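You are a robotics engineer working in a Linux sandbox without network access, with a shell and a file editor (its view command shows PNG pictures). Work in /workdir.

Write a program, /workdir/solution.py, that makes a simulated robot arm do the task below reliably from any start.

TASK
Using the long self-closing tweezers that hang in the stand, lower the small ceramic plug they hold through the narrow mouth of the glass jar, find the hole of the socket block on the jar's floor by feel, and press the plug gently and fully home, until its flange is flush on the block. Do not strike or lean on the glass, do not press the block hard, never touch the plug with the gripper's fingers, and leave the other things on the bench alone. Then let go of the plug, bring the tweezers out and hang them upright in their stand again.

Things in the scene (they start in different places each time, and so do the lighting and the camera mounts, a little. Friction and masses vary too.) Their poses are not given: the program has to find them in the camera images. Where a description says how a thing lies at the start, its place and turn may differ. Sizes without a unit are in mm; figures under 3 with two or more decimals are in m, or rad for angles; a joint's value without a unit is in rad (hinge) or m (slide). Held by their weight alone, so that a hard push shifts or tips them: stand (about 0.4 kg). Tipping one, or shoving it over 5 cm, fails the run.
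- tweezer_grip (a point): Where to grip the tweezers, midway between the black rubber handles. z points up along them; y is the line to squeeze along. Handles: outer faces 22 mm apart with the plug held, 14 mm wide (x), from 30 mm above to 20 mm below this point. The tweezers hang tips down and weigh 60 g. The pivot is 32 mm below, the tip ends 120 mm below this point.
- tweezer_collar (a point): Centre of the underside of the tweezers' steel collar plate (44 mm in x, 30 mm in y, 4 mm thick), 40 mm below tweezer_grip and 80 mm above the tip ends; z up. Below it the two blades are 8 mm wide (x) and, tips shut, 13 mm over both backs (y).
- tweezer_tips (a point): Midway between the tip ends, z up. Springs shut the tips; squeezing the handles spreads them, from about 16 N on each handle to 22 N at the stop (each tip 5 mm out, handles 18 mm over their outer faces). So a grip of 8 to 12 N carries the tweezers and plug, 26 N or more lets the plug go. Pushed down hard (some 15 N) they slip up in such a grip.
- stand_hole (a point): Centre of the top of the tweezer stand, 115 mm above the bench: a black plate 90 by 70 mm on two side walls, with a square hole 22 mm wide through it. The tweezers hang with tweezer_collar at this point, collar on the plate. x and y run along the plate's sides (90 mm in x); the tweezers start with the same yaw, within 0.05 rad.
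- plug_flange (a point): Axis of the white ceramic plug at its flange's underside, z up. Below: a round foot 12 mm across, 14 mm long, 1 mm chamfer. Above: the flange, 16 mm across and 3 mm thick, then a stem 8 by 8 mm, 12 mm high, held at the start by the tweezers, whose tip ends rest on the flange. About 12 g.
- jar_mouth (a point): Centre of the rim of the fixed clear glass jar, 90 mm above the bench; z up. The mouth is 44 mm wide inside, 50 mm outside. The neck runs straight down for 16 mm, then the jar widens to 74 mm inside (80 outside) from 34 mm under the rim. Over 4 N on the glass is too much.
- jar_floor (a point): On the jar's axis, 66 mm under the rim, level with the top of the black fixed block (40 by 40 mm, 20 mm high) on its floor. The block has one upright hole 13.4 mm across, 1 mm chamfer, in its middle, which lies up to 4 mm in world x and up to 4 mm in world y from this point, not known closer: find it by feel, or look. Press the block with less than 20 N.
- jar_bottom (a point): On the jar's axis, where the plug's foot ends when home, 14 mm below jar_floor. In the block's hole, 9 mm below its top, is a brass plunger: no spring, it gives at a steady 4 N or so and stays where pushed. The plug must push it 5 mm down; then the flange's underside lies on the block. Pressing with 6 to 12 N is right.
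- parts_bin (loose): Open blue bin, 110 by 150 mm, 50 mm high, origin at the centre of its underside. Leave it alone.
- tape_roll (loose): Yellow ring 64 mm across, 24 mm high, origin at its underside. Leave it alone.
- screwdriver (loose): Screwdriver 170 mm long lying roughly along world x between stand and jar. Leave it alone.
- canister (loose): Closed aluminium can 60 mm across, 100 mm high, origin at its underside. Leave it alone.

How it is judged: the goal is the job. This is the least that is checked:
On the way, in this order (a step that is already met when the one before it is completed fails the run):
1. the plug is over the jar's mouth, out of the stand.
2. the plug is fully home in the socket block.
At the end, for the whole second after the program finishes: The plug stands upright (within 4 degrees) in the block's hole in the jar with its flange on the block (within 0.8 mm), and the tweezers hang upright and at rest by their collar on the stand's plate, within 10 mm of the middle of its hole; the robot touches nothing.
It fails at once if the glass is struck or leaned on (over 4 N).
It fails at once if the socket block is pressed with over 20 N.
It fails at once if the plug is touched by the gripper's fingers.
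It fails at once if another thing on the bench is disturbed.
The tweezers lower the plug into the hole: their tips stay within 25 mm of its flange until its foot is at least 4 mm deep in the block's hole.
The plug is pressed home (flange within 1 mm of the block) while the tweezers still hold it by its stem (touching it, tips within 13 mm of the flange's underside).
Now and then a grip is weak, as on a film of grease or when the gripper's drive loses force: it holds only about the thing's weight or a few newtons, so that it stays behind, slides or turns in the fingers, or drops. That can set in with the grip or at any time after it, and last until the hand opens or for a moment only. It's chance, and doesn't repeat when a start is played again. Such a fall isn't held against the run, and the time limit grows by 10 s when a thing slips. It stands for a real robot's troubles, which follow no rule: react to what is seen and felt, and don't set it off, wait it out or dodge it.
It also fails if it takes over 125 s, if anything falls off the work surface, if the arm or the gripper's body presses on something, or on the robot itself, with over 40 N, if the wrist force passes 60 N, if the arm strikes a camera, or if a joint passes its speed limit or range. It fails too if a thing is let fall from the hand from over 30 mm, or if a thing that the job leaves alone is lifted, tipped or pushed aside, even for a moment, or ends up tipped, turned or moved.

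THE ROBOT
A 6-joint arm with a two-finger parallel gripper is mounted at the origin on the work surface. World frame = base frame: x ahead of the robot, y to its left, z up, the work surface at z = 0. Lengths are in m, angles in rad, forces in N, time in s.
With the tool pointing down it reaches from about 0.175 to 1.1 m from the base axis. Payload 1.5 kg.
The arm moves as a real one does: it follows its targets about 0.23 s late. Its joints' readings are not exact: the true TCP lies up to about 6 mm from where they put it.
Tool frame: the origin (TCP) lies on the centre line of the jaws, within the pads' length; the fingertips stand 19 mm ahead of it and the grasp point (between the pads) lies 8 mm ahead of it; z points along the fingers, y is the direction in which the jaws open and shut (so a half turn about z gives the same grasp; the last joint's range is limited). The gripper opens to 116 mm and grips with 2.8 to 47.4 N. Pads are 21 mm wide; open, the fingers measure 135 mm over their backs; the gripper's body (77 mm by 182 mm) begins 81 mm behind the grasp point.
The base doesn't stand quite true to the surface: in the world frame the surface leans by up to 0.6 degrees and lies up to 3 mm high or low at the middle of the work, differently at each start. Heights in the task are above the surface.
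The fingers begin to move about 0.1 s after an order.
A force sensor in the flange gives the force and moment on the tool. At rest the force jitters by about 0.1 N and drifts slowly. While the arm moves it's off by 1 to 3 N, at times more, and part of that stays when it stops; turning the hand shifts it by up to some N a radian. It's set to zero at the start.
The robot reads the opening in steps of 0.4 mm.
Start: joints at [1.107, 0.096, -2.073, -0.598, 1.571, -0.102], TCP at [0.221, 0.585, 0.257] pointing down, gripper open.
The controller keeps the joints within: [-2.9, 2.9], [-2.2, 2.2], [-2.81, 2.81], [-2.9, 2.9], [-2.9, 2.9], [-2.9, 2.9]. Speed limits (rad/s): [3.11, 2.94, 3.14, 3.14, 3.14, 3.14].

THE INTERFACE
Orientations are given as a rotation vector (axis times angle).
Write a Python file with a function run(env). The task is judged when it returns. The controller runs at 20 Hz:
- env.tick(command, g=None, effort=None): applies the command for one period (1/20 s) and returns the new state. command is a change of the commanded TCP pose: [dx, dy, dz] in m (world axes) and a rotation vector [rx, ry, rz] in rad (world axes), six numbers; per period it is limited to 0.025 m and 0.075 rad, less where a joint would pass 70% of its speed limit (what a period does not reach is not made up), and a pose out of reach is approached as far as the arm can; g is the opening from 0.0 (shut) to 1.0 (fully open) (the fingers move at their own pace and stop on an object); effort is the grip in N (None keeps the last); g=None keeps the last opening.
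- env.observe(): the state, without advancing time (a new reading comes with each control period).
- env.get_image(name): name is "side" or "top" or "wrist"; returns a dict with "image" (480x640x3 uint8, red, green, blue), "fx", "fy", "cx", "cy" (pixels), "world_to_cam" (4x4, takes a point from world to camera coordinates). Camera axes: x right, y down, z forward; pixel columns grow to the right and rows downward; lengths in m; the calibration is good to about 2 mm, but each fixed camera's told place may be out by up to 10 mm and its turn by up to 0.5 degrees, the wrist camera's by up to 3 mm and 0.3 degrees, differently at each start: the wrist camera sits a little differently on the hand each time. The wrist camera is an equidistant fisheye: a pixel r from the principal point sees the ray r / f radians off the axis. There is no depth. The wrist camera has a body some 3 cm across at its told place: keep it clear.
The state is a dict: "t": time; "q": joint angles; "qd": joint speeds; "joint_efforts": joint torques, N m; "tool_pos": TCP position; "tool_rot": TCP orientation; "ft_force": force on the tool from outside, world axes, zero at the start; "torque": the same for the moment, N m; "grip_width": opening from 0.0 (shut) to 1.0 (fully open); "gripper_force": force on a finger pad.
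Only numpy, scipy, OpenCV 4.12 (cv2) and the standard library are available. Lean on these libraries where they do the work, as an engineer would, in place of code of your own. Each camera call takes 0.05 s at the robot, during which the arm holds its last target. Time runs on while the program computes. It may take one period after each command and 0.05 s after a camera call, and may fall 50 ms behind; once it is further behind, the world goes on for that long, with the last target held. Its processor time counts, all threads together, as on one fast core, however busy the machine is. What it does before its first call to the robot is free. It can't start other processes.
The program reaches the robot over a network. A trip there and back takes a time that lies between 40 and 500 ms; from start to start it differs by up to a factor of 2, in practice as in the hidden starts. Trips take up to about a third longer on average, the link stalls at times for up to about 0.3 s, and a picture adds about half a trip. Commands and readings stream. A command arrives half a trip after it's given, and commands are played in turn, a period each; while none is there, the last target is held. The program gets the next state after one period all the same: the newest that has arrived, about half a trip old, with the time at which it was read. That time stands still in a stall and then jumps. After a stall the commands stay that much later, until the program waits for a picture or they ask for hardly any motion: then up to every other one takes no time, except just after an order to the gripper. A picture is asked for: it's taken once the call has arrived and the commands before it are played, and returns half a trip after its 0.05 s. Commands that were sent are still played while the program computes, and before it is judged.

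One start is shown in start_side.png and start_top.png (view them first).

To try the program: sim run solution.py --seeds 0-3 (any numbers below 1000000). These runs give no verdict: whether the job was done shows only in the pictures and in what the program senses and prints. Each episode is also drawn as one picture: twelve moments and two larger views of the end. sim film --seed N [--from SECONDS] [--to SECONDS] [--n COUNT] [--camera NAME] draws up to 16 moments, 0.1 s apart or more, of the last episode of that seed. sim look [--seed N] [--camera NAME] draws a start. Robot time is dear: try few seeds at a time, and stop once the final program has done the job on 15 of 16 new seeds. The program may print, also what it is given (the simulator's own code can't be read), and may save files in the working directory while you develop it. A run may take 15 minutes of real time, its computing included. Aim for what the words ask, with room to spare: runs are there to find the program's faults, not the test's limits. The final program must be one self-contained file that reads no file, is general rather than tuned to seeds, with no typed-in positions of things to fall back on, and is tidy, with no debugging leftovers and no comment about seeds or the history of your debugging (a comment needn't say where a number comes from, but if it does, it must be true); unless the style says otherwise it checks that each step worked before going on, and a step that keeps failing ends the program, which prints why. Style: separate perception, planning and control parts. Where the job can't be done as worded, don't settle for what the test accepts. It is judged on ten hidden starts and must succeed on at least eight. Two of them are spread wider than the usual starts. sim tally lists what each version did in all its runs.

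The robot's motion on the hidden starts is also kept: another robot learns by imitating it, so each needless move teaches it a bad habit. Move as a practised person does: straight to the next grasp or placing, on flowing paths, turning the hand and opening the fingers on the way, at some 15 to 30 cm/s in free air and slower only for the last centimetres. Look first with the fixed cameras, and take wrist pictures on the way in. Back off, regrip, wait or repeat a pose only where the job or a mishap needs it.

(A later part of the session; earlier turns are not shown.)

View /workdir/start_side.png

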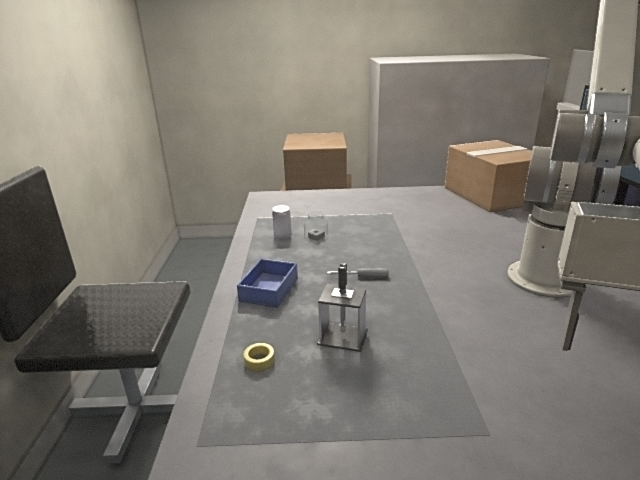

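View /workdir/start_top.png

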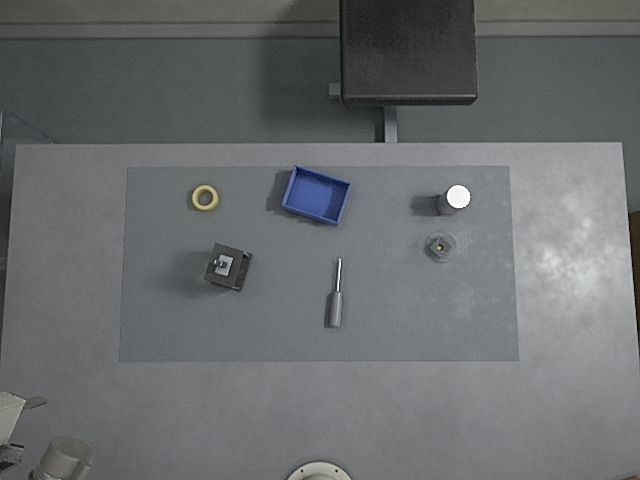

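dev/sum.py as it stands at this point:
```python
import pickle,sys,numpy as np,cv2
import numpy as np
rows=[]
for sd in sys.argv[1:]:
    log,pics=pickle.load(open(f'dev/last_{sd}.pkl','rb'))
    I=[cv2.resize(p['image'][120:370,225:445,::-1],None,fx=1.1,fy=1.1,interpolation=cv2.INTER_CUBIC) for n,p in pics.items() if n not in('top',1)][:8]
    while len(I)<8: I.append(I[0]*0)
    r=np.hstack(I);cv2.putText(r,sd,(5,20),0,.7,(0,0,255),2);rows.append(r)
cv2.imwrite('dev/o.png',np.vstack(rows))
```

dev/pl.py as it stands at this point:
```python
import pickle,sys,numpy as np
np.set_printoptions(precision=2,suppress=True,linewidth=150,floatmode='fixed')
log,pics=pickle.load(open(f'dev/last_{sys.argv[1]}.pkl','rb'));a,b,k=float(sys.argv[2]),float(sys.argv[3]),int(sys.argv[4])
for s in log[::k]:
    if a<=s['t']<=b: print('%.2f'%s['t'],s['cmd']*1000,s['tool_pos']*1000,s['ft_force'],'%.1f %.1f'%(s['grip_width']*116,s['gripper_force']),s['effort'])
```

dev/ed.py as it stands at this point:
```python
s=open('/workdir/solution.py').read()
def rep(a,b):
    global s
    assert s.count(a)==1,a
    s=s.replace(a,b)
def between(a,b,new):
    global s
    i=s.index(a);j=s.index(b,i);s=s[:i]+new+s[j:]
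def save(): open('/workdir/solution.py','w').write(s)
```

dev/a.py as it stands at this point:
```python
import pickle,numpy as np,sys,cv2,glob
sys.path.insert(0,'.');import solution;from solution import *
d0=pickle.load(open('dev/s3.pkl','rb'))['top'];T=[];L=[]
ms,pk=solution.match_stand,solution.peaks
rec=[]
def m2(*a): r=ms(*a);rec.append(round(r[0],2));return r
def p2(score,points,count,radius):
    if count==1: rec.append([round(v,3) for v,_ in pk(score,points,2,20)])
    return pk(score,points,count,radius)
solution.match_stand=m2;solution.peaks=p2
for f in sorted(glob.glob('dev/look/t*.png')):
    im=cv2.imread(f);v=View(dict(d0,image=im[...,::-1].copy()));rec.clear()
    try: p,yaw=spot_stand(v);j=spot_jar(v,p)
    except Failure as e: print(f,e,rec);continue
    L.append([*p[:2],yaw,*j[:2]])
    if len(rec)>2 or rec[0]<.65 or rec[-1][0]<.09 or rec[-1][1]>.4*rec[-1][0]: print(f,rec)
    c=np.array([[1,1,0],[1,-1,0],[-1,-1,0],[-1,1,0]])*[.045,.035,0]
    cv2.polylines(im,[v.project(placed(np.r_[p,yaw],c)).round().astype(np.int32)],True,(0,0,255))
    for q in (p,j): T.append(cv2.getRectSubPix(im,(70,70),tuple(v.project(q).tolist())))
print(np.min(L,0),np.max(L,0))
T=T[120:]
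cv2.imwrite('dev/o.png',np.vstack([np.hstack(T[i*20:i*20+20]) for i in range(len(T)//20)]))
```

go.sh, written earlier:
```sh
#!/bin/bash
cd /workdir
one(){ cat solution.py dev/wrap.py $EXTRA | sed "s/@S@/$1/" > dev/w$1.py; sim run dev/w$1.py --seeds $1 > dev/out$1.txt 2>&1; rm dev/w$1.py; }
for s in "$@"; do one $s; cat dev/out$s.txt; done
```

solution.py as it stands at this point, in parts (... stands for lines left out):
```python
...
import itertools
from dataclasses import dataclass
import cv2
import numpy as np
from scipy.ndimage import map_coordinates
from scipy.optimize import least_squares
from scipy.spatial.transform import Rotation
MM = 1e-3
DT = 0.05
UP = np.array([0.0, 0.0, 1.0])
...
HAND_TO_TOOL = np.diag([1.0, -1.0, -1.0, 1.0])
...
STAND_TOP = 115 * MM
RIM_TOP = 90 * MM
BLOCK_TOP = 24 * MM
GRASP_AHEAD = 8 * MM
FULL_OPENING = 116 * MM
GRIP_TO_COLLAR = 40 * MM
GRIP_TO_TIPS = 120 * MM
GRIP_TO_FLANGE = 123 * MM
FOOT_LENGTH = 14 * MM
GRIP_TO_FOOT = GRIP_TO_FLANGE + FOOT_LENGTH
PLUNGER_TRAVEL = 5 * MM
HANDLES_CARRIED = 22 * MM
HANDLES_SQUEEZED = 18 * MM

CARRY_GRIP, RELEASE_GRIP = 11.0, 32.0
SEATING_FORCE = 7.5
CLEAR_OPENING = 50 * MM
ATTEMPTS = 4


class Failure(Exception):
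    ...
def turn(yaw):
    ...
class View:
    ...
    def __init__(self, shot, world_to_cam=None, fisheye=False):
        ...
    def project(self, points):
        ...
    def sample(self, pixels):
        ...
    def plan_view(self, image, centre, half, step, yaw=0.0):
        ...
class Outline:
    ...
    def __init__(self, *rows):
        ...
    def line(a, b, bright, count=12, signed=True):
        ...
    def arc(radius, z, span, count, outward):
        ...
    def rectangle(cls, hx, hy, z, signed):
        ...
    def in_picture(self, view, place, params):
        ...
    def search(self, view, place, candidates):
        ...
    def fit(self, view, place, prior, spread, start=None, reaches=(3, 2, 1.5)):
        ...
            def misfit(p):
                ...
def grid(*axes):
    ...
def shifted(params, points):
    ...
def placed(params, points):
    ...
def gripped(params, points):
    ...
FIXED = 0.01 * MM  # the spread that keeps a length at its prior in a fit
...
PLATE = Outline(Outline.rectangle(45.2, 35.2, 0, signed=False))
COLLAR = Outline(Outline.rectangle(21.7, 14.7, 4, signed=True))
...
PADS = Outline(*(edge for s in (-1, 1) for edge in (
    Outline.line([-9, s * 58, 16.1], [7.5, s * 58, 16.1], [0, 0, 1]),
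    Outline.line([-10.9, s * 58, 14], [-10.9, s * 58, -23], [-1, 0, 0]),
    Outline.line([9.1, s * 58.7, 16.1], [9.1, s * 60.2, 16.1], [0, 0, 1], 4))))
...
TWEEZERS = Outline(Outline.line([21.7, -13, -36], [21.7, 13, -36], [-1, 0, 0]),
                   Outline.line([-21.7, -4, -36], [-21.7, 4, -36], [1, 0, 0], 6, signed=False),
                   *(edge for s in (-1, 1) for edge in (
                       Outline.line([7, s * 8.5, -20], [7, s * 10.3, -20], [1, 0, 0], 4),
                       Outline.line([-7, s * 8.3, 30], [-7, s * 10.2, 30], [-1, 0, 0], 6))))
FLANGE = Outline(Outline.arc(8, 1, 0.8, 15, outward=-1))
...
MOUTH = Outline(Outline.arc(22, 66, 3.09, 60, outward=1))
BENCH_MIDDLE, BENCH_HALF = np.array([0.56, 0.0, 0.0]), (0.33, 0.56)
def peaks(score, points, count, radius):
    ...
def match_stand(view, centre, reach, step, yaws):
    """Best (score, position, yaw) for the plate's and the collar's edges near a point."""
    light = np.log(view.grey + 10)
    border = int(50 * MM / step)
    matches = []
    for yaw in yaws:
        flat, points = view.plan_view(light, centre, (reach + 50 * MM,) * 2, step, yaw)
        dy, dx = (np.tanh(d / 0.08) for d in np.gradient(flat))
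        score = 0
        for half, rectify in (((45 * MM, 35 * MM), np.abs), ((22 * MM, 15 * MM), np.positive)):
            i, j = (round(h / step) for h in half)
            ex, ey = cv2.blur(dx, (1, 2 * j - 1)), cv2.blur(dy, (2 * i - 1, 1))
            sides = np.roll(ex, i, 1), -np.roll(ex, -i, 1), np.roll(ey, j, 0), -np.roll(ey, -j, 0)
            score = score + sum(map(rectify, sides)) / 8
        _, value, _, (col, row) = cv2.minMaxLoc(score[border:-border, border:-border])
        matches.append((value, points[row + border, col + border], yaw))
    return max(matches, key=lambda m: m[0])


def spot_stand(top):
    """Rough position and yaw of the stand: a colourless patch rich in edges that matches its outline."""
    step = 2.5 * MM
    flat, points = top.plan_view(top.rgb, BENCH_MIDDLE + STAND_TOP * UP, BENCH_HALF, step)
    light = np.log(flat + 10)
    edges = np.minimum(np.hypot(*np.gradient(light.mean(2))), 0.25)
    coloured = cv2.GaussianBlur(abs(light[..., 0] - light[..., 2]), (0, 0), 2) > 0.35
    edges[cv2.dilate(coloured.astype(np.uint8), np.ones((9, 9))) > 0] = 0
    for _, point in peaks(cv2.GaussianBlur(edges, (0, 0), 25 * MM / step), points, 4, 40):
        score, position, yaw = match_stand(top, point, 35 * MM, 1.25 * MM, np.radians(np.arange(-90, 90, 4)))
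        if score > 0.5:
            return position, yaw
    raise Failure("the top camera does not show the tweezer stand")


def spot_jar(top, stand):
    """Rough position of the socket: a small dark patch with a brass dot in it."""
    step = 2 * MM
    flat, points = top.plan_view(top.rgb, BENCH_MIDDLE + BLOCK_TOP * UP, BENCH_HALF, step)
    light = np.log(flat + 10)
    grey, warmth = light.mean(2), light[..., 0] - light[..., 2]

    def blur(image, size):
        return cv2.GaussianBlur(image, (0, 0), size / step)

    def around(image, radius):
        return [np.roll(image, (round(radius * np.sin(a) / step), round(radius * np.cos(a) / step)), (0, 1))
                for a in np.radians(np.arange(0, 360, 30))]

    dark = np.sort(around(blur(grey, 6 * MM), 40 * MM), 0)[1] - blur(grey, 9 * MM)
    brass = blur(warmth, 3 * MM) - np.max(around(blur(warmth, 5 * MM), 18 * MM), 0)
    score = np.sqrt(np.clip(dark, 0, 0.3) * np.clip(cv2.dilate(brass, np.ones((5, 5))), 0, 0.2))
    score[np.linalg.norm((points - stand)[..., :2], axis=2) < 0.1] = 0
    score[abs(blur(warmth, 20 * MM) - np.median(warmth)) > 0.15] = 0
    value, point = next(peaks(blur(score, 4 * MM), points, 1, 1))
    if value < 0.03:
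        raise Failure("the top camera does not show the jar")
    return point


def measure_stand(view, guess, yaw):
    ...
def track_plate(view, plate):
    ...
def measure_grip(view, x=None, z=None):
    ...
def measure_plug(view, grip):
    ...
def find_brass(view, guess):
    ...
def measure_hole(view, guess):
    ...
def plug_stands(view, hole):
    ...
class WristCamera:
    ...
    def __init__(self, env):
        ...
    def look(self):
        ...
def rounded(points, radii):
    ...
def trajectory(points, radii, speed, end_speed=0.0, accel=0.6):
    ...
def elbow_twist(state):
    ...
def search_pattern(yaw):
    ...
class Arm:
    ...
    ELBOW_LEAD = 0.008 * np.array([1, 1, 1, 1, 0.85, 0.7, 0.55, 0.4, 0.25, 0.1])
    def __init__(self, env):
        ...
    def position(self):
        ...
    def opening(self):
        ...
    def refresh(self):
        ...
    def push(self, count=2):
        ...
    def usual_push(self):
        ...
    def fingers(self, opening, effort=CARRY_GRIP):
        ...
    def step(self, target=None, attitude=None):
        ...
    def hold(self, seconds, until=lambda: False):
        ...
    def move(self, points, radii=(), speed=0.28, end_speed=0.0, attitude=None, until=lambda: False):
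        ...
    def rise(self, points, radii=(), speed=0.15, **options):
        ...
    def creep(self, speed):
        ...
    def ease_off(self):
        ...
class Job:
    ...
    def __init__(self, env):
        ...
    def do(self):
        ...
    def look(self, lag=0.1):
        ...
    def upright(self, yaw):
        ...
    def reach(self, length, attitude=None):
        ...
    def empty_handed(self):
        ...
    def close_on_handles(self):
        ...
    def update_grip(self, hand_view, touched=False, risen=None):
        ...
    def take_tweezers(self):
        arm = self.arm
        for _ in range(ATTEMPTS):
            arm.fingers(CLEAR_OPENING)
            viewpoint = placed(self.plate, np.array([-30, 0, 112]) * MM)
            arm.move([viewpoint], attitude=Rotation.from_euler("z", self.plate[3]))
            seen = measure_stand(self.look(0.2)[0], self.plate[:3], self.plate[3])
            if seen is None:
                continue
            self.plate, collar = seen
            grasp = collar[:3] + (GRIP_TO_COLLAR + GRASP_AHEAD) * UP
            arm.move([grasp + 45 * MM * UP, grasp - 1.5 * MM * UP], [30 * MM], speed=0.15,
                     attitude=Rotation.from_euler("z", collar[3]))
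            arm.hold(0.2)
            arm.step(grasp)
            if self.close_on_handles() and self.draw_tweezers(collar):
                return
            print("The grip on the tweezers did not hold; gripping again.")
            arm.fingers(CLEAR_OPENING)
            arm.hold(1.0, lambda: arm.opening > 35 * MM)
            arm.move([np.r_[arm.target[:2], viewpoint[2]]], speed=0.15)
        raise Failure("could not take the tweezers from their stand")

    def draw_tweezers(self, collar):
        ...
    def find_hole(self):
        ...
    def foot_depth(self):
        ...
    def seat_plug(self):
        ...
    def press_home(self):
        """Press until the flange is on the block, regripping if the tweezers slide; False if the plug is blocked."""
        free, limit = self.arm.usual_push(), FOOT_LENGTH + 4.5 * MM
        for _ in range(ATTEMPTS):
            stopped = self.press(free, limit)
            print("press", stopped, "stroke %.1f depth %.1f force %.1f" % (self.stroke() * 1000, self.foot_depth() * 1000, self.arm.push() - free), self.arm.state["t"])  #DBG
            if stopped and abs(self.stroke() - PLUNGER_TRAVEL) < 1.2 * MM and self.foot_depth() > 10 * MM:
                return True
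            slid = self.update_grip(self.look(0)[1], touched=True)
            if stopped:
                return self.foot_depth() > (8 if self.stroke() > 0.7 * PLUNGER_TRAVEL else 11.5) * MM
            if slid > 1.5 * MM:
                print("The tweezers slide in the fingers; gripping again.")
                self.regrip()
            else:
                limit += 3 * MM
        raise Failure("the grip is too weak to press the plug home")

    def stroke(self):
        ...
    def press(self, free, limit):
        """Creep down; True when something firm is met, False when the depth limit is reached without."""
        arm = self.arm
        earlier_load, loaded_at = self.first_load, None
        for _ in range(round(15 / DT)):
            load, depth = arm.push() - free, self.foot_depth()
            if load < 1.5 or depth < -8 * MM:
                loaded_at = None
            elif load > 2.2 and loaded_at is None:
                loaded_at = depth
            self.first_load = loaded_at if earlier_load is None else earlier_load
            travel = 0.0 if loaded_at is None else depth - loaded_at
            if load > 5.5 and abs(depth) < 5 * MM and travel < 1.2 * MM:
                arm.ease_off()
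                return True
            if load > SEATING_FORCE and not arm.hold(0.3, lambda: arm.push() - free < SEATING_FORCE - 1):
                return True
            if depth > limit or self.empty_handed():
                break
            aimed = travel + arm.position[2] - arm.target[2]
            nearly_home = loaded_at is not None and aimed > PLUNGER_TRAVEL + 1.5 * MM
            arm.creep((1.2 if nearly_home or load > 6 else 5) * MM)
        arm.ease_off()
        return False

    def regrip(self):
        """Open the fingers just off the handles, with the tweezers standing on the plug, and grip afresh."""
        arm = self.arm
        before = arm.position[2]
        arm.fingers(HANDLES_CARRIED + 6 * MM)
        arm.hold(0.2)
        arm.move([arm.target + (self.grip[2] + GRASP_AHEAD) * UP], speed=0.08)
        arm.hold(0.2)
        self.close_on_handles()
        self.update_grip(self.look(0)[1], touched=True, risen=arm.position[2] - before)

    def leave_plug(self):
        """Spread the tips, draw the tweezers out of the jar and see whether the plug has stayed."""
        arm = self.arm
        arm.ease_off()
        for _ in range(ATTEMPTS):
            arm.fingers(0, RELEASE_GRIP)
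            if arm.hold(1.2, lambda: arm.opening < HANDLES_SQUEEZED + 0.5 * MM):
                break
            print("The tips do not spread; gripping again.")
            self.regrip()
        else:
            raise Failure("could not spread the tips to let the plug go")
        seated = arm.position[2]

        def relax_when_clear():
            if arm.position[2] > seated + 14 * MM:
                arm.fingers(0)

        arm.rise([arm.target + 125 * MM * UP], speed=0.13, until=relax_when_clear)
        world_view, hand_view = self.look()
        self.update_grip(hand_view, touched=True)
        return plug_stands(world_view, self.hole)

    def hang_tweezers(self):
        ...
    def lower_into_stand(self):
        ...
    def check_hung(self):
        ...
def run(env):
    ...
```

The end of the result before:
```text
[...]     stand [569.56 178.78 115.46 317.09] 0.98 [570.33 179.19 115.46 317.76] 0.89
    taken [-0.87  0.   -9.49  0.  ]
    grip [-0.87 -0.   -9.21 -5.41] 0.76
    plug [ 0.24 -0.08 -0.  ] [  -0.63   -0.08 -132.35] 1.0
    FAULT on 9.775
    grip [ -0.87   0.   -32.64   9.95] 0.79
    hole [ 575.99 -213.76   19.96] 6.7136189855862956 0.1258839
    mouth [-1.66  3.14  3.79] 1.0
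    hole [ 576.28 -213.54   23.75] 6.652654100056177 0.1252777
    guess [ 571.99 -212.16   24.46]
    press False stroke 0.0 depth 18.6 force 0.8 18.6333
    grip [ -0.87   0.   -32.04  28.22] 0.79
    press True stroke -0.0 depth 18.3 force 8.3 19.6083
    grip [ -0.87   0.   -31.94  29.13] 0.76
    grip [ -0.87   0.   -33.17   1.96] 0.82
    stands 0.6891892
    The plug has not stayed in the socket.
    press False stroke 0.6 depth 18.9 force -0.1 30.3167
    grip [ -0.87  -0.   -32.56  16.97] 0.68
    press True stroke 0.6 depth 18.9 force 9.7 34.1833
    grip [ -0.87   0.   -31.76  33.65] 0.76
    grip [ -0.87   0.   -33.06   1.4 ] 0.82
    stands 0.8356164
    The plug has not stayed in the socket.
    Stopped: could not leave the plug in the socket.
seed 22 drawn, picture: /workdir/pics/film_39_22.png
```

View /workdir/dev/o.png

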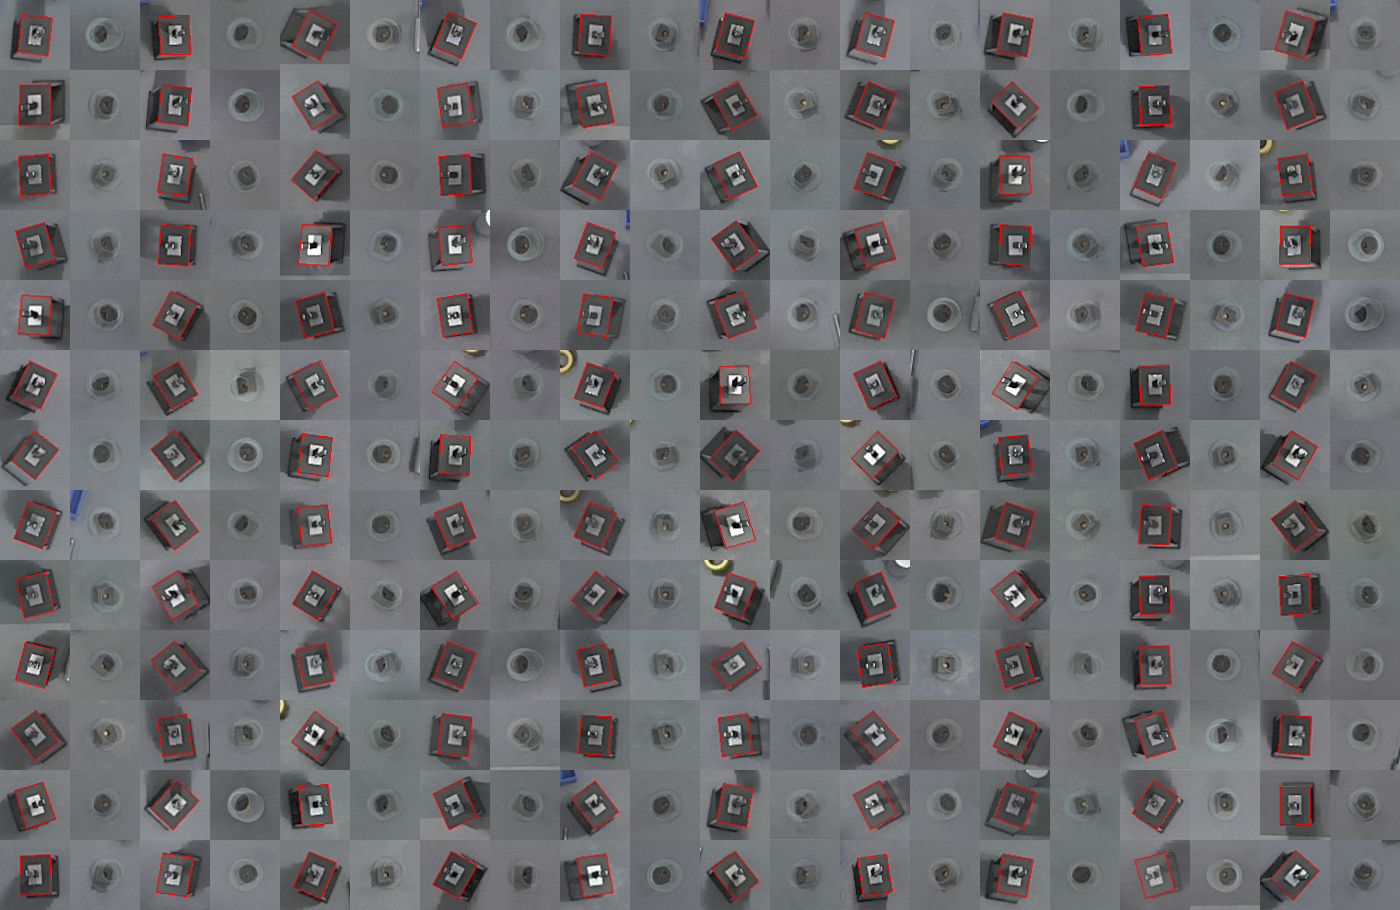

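```bash
cd /workdir; python3 dev/sum.py 20 21 22; python3 - <<'E'
import cv2,numpy as np
a=cv2.imread('dev/o.png');b=np.hstack([cv2.resize(cv2.imread(f'dev/look/t{i}.png')[130:380,80:560],(a.shape[1]//2,500)) for i in(221,329)])
cv2.imwrite('dev/o.png',np.vstack([a,b]))
E
python3 dev/pl.py 21 19.2 22.5 2; python3 dev/pl.py 22 9.6 11 2
```

View /workdir/dev/o.png

```text
19.26 [476.43 390.50 158.22] [477.17 391.28 160.28] [ 0.10 -1.35  7.93] 21.9 11.0 11.0
19.36 [476.43 390.50 158.22] [477.24 391.31 160.24] [ 0.06 -1.38  8.44] 21.9 11.0 11.0
19.48 [476.43 390.50 160.23] [477.33 391.36 160.20] [ 0.00 -1.61  8.98] 21.9 11.0 11.0
19.58 [476.43 390.50 160.23] [477.39 391.39 160.19] [ 0.15 -1.79  9.14] 21.9 11.0 32.0
19.68 [476.43 390.50 160.23] [477.39 391.40 160.17] [ 0.07 -1.97  9.02] 21.9 11.0 32.0
19.77 [476.43 390.50 160.23] [477.28 391.34 159.99] [ 0.72 -0.61  2.91] 17.3 32.1 32.0
19.88 [480.34 393.09 167.15] [476.75 390.94 159.41] [ 1.18 -1.10 -0.65] 17.3 31.9 32.0
19.99 [480.34 393.09 175.82] [476.57 390.83 159.27] [ 1.13 -0.73  0.24] 17.3 31.9 32.0
20.06 [479.17 392.31 187.25] [476.16 390.56 158.87] [ 0.48 -1.01 -0.42] 17.3 31.9 2.8
20.19 [477.99 391.54 198.80] [475.70 390.26 158.44] [ 0.79 -0.93 -0.26] 17.3 31.9 2.8
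20.29 [476.82 390.76 210.36] [474.92 389.73 159.09] [ 0.49 -1.06 -0.97] 17.3 31.9 2.8
20.39 [476.43 390.50 222.73] [476.14 390.54 166.33] [-0.01 -0.50 -0.87] 22.2 2.8 2.8
20.49 [476.43 390.50 235.49] [477.83 391.66 178.27] [ 0.71 -0.98 -1.43] 22.2 2.8 2.8
20.58 [476.43 390.50 248.25] [478.41 392.04 190.10] [ 1.80 -1.40 -1.25] 22.2 2.8 2.8
20.68 [476.43 390.50 261.02] [477.93 391.73 201.21] [ 0.30 -1.10 -1.86] 22.2 2.8 2.8
20.76 [476.43 390.50 273.65] [477.30 391.32 211.03] [ 1.26 -0.91 -0.97] 22.2 2.8 2.8
20.88 [476.43 390.50 282.32] [476.91 391.06 225.21] [ 0.41 -1.67 -1.20] 22.2 2.8 2.8
20.96 [476.43 390.50 285.23] [476.90 391.05 235.68] [ 0.93 -0.93 -1.48] 22.2 2.8 2.8
21.09 [476.43 390.50 285.23] [476.93 391.06 252.58] [ 1.27 -0.03 -0.79] 22.2 2.8 2.8
21.61 [477.18 391.13 282.47] [476.45 390.77 284.59] [ 0.26 -0.72 -0.75] 22.2 2.8 2.8
21.71 [478.86 392.50 274.33] [476.40 390.73 284.86] [ 0.33 -0.82 -0.63] 22.2 2.8 2.8
21.82 [479.41 392.96 264.50] [476.51 390.79 285.31] [ 0.45 -0.79 -1.00] 22.2 2.8 2.8
21.91 [479.47 393.00 254.64] [476.59 390.84 285.50] [ 0.42 -0.74 -0.57] 22.2 2.8 2.8
22.02 [479.47 393.00 244.79] [476.68 390.90 285.28] [ 0.12 -0.85 -0.41] 22.2 2.8 2.8
22.12 [479.47 393.00 234.93] [479.55 392.81 282.79] [-0.03 -1.59  0.19] 22.2 2.8 2.8
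22.23 [479.47 393.00 225.07] [482.36 394.63 276.06] [ 0.16 -0.18 -0.34] 22.2 2.8 2.8
22.32 [479.47 393.00 215.21] [481.87 394.58 264.52] [ 0.74 -0.80 -0.98] 22.2 2.8 2.8
22.43 [479.47 393.00 205.36] [480.21 393.93 252.85] [ 0.97 -0.62 -1.00] 22.2 2.8 2.8
9.68 [ 541.85 -173.96  276.44] [553.43 -28.70 281.11] [ 0.29  4.10 -0.85] 21.9 11.0 11.0
9.78 [ 540.71 -188.50  276.09] [551.34 -53.79 280.74] [ 0.40  2.26 -0.69] 21.9 11.0 11.0
9.88 [ 540.03 -197.22  275.88] [548.31 -82.57 281.15] [0.21 2.67 0.82] 21.9 11.0 11.0
9.98 [ 539.80 -200.13  275.81] [ 544.26 -108.40  279.53] [1.90 2.57 0.36] 21.9 11.0 11.0
10.11 [ 539.80 -200.13  275.81] [ 539.63 -139.17  276.25] [ 1.97  3.48 -0.24] 21.9 11.0 11.0
10.18 [ 539.80 -200.13  275.81] [ 538.29 -155.67  275.84] [0.68 3.55 0.38] 21.9 11.0 11.0
10.88 [ 542.54 -201.14  275.25] [ 539.91 -198.87  276.50] [ 0.09  3.24 -0.21] 19.6 11.0 11.0
10.98 [ 550.44 -204.05  273.64] [ 539.97 -199.22  276.55] [ 0.31  3.10 -0.22] 19.6 11.0 11.0
```

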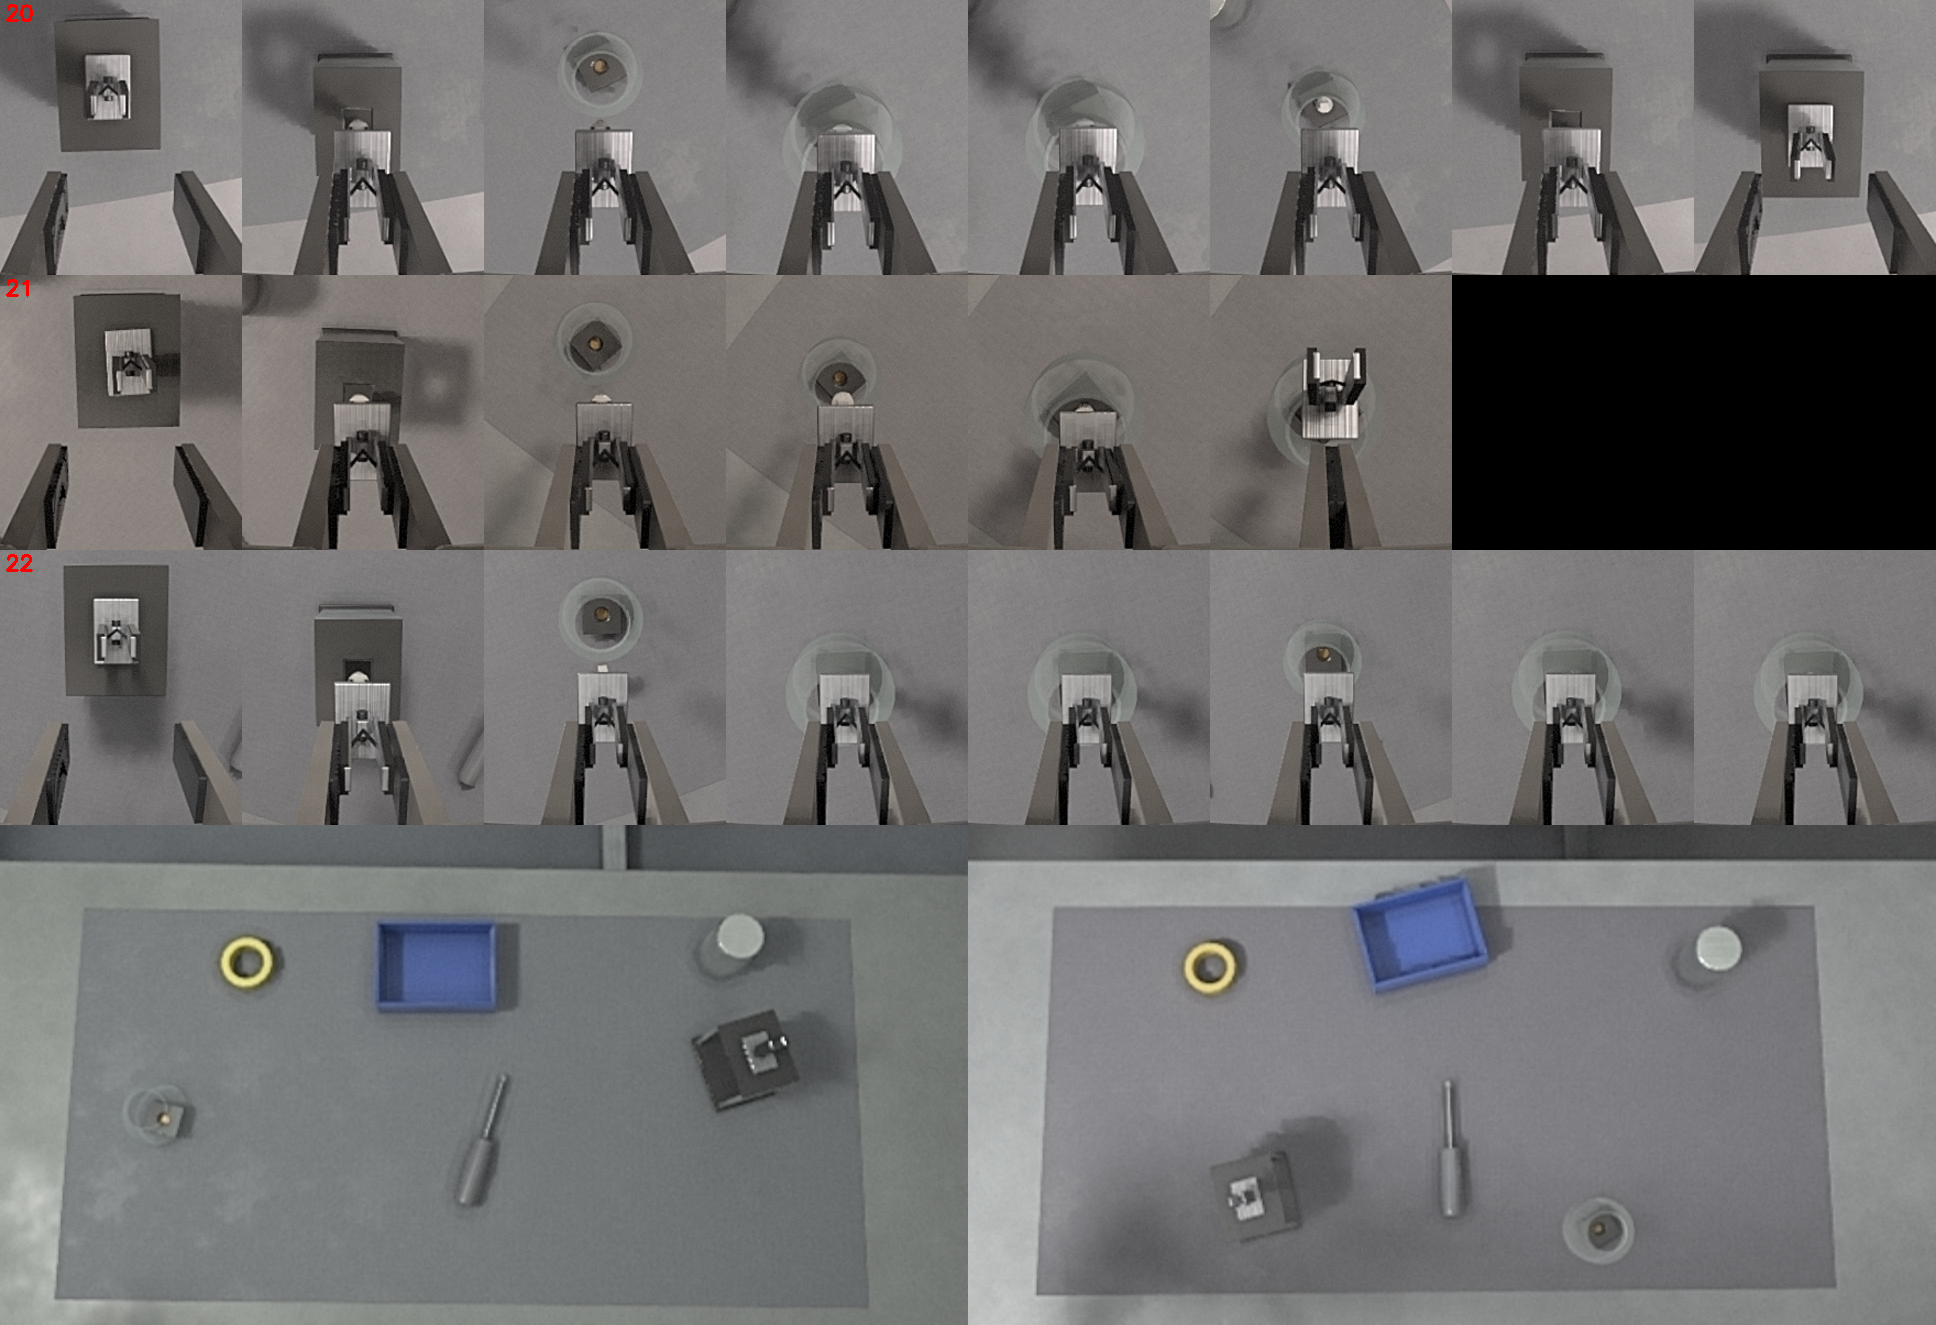

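```bash
cd /workdir/dev; python3 - <<'E'
from ed import *
rep("CARRY_GRIP, RELEASE_GRIP = 11.0, 32.0","# The carrying grip is too light to spread the tips even if the tweezers slide and it acts high on the handles.\nCARRY_GRIP, PRESS_GRIP, RELEASE_GRIP = 8.0, 11.0, 35.0")
rep("""        earlier_load, loaded_at = self.first_load, None
""","""        arm.fingers(0, PRESS_GRIP if self.grip[2] > -GRASP_AHEAD - 8 * MM else CARRY_GRIP)
        earlier_load, loaded_at = self.first_load, None
""")
rep("np.clip(dark, 0, 0.3) *","np.clip(dark + 0.08, 0, 0.3) *")
between("    for _, point in peaks(cv2.GaussianBlur(edges","def spot_jar",'''    matches = []
    for _, point in peaks(cv2.GaussianBlur(edges, (0, 0), 25 * MM / step), points, 4, 40):
        matches.append(match_stand(top, point, 35 * MM, 1.25 * MM, np.radians(np.arange(-90, 90, 4))))
        if matches[-1][0] > 0.6:
            break
    score, position, yaw = max(matches, key=lambda m: m[0])
    if score < 0.45:
        raise Failure("the top camera does not show the tweezer stand")
    return position, yaw


''')
between("    def regrip","    def leave_plug",'''    def regrip(self, attempt):
        """Briefly open the fingers, wider with each attempt, while the tweezers stand on the plug, and grip afresh."""
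        arm = self.arm
        before = arm.position[2]
        arm.fingers(HANDLES_CARRIED + (attempt + 1) * 12 * MM)
        arm.hold(0.05)
        arm.move([arm.target + (self.grip[2] + GRASP_AHEAD) * UP], speed=0.08)
        arm.hold(0.15 * (attempt + 1))
        self.close_on_handles()
        self.update_grip(self.look(0)[1], touched=True, risen=arm.position[2] - before)

''')
rep("""        for _ in range(ATTEMPTS):
            stopped""","""        for attempt in range(ATTEMPTS):
            stopped""")
rep("""        for _ in range(ATTEMPTS):
            arm.fingers(0, RELEASE""","""        for attempt in range(ATTEMPTS):
            arm.fingers(0, RELEASE""")
import ed; ed.s=ed.s.replace("self.regrip()","self.regrip(attempt)")
save()
E
cd ..; python3 dev/a.py
cat >> dev/fault.py <<'E'
if _F['mode']=='plunger':
    _p0=Job.press;_u0=Job.update_grip
    def _press(self,free,limit):
        if _F['done']: return _p0(self,free,limit)
        return _p0(self,free,9.5*MM)
    def _upd(self,v,touched=False,risen=None):
        r=_u0(self,v,touched,risen)
        if touched and not _F['done']: _F['done']=True; return 1.
        return r
    Job.press=_press;Job.update_grip=_upd
E
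f(){ sed "s/@MODE@/$1/;s/@N@/$3/" dev/fault.py > dev/fx.py; echo "== $1"; EXTRA=dev/fx.py dev/go.sh $2 | grep -v -e mount -e '1 run' -e printed -e hole; };  f slide 22 3; f plunger 23 0; f plunger 24 0
```

```text
dev/look/t221.png [0.65, [0.086, 0.017]]
dev/look/t234.png [0.63, [0.24, 0.02]]
dev/look/t292.png [0.63, [0.231, 0.032]]
dev/look/t329.png [0.54, 0.17, 0.18, 0.25, [0.223, 0.029]]
[ 0.31721942 -0.37666974 -0.9424778   0.356      -0.376     ] [0.69539505 0.39120714 0.80285146 0.678      0.412     ]
== slide
seed 22: ran (30.61 s, 0.51 s of it while the program computed)
  peaks (forces smoothed over 0.04 s; joint_speed as a share of its limit): {'wrist_N': 9.95, 'joint_speed': 0.17}
    stand [569.56 178.78 115.46 317.09] 0.98 [570.33 179.19 115.46 317.76] 0.89
    taken [-0.91  0.   -9.69  0.  ]
    grip [-0.91 -0.   -9.3  -4.16] 0.76
    plug [ 0.1  -0.12 -0.  ] [  -0.81   -0.12 -132.5 ] 1.0
    FAULT on 9.7833
    grip [-0.91 -0.   -8.54 15.31] 0.74
    mouth [-1.47  2.85  3.7 ] 1.0
    guess [ 571.99 -210.16   24.46]
    press True stroke 5.3 depth 16.8 force 8.8 19.05
    grip [-0.91  0.   -8.56 17.08] 0.71
    stands 2.5070422
    grip [-0.91  0.   -9.38 -3.1 ] 0.79
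    plate [-0.22 -0.17  0.    1.46] 0.75
    hung 0.1 force 3.1
    stand [569.38 178.6  114.98 318.23] 0.97 [571.08 179.37 114.98 310.26] 0.86
    Done: the plug is home and the tweezers hang in their stand.
seed 22 drawn, picture: /workdir/pics/film_40_22.png
== plunger
seed 23: ran (33.54 s, 0.29 s of it while the program computed)
  peaks (forces smoothed over 0.04 s; joint_speed as a share of its limit): {'wrist_N': 11.26, 'joint_speed': 0.21}
    stand [ 550.54 -166.13  120.16 -617.41] 0.88 [ 550.87 -166.29  120.16 -664.97] 0.8
    taken [-0.41  0.   -9.06  0.  ]
    grip [-0.41 -0.   -7.96 -4.39] 0.66
    plug [ 1.11 -0.49 -0.  ] [   0.7    -0.49 -131.51] 1.0
    grip [-0.41  0.   -7.88  1.02] 0.87
    mouth [-1.41 -0.72 -2.35] 0.88
    guess [676.8  269.09  29.16]
    press False stroke 1.7 depth 10.0 force 3.9 17.5583
    grip [-0.41  0.   -8.04 -2.72] 0.71
    The tweezers slide in the fingers; gripping again.
    grip [-0.26  0.   -9.14 -9.15] 0.82
    press True stroke 5.3 depth 13.6 force 11.0 21.075
    grip [ -0.26   0.   -12.18  -2.65] 0.87
    stands 2.7571428
    grip [ -0.26  -0.   -12.52 -11.76] 0.61
    plate [-0.58  0.14 -0.    1.93] 0.77
    hung -2.4 force 3.1
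    stand [ 550.31 -166.12  119.86 -615.44] 0.98 [ 552.14 -166.99  119.86 -622.05] 0.8
    Done: the plug is home and the tweezers hang in their stand.
seed 23 drawn, picture: /workdir/pics/film_41_23.png
== plunger
seed 24: ran (31.08 s, 0.5 s of it while the program computed)
  peaks (forces smoothed over 0.04 s; joint_speed as a share of its limit): {'wrist_N': 9.24, 'joint_speed': 0.28}
    stand [458.14 315.06 119.79 -41.64] 0.95 [458.8  315.59 119.79  -7.66] 0.89
    taken [-0.55  0.   -9.01  0.  ]
    grip [-0.55  0.   -7.22  3.54] 0.76
    plug [ 0.63  0.27 -0.  ] [   0.08    0.27 -131.12] 1.0
    grip [-0.55  0.   -6.97  8.5 ] 0.84
    mouth [ 3.09 -0.62 -1.96] 0.95
    guess [ 453.96 -307.44   28.79]
    press False stroke 0.0 depth 10.0 force 0.1 15.55
    grip [-0.55  0.   -7.01  7.43] 0.74
    The tweezers slide in the fingers; gripping again.
    grip [ -1.26  -0.    -8.65 -68.47] 0.37
    press True stroke 5.2 depth 16.7 force 9.2 19.5333
    grip [-0.55  0.   -8.85  4.19] 0.82
    stands 2.7058823
    grip [-0.55  0.   -9.19 -2.68] 1.0
    plate [ 0.2  -0.11 -0.    1.05] 0.7
    hung 0.5 force 2.5
    stand [458.31 314.91 119.93 -42.87] 0.94 [459.01 316.67 119.93 -37.84] 0.88
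    Done: the plug is home and the tweezers hang in their stand.
seed 24 drawn, picture: /workdir/pics/film_42_24.png
```

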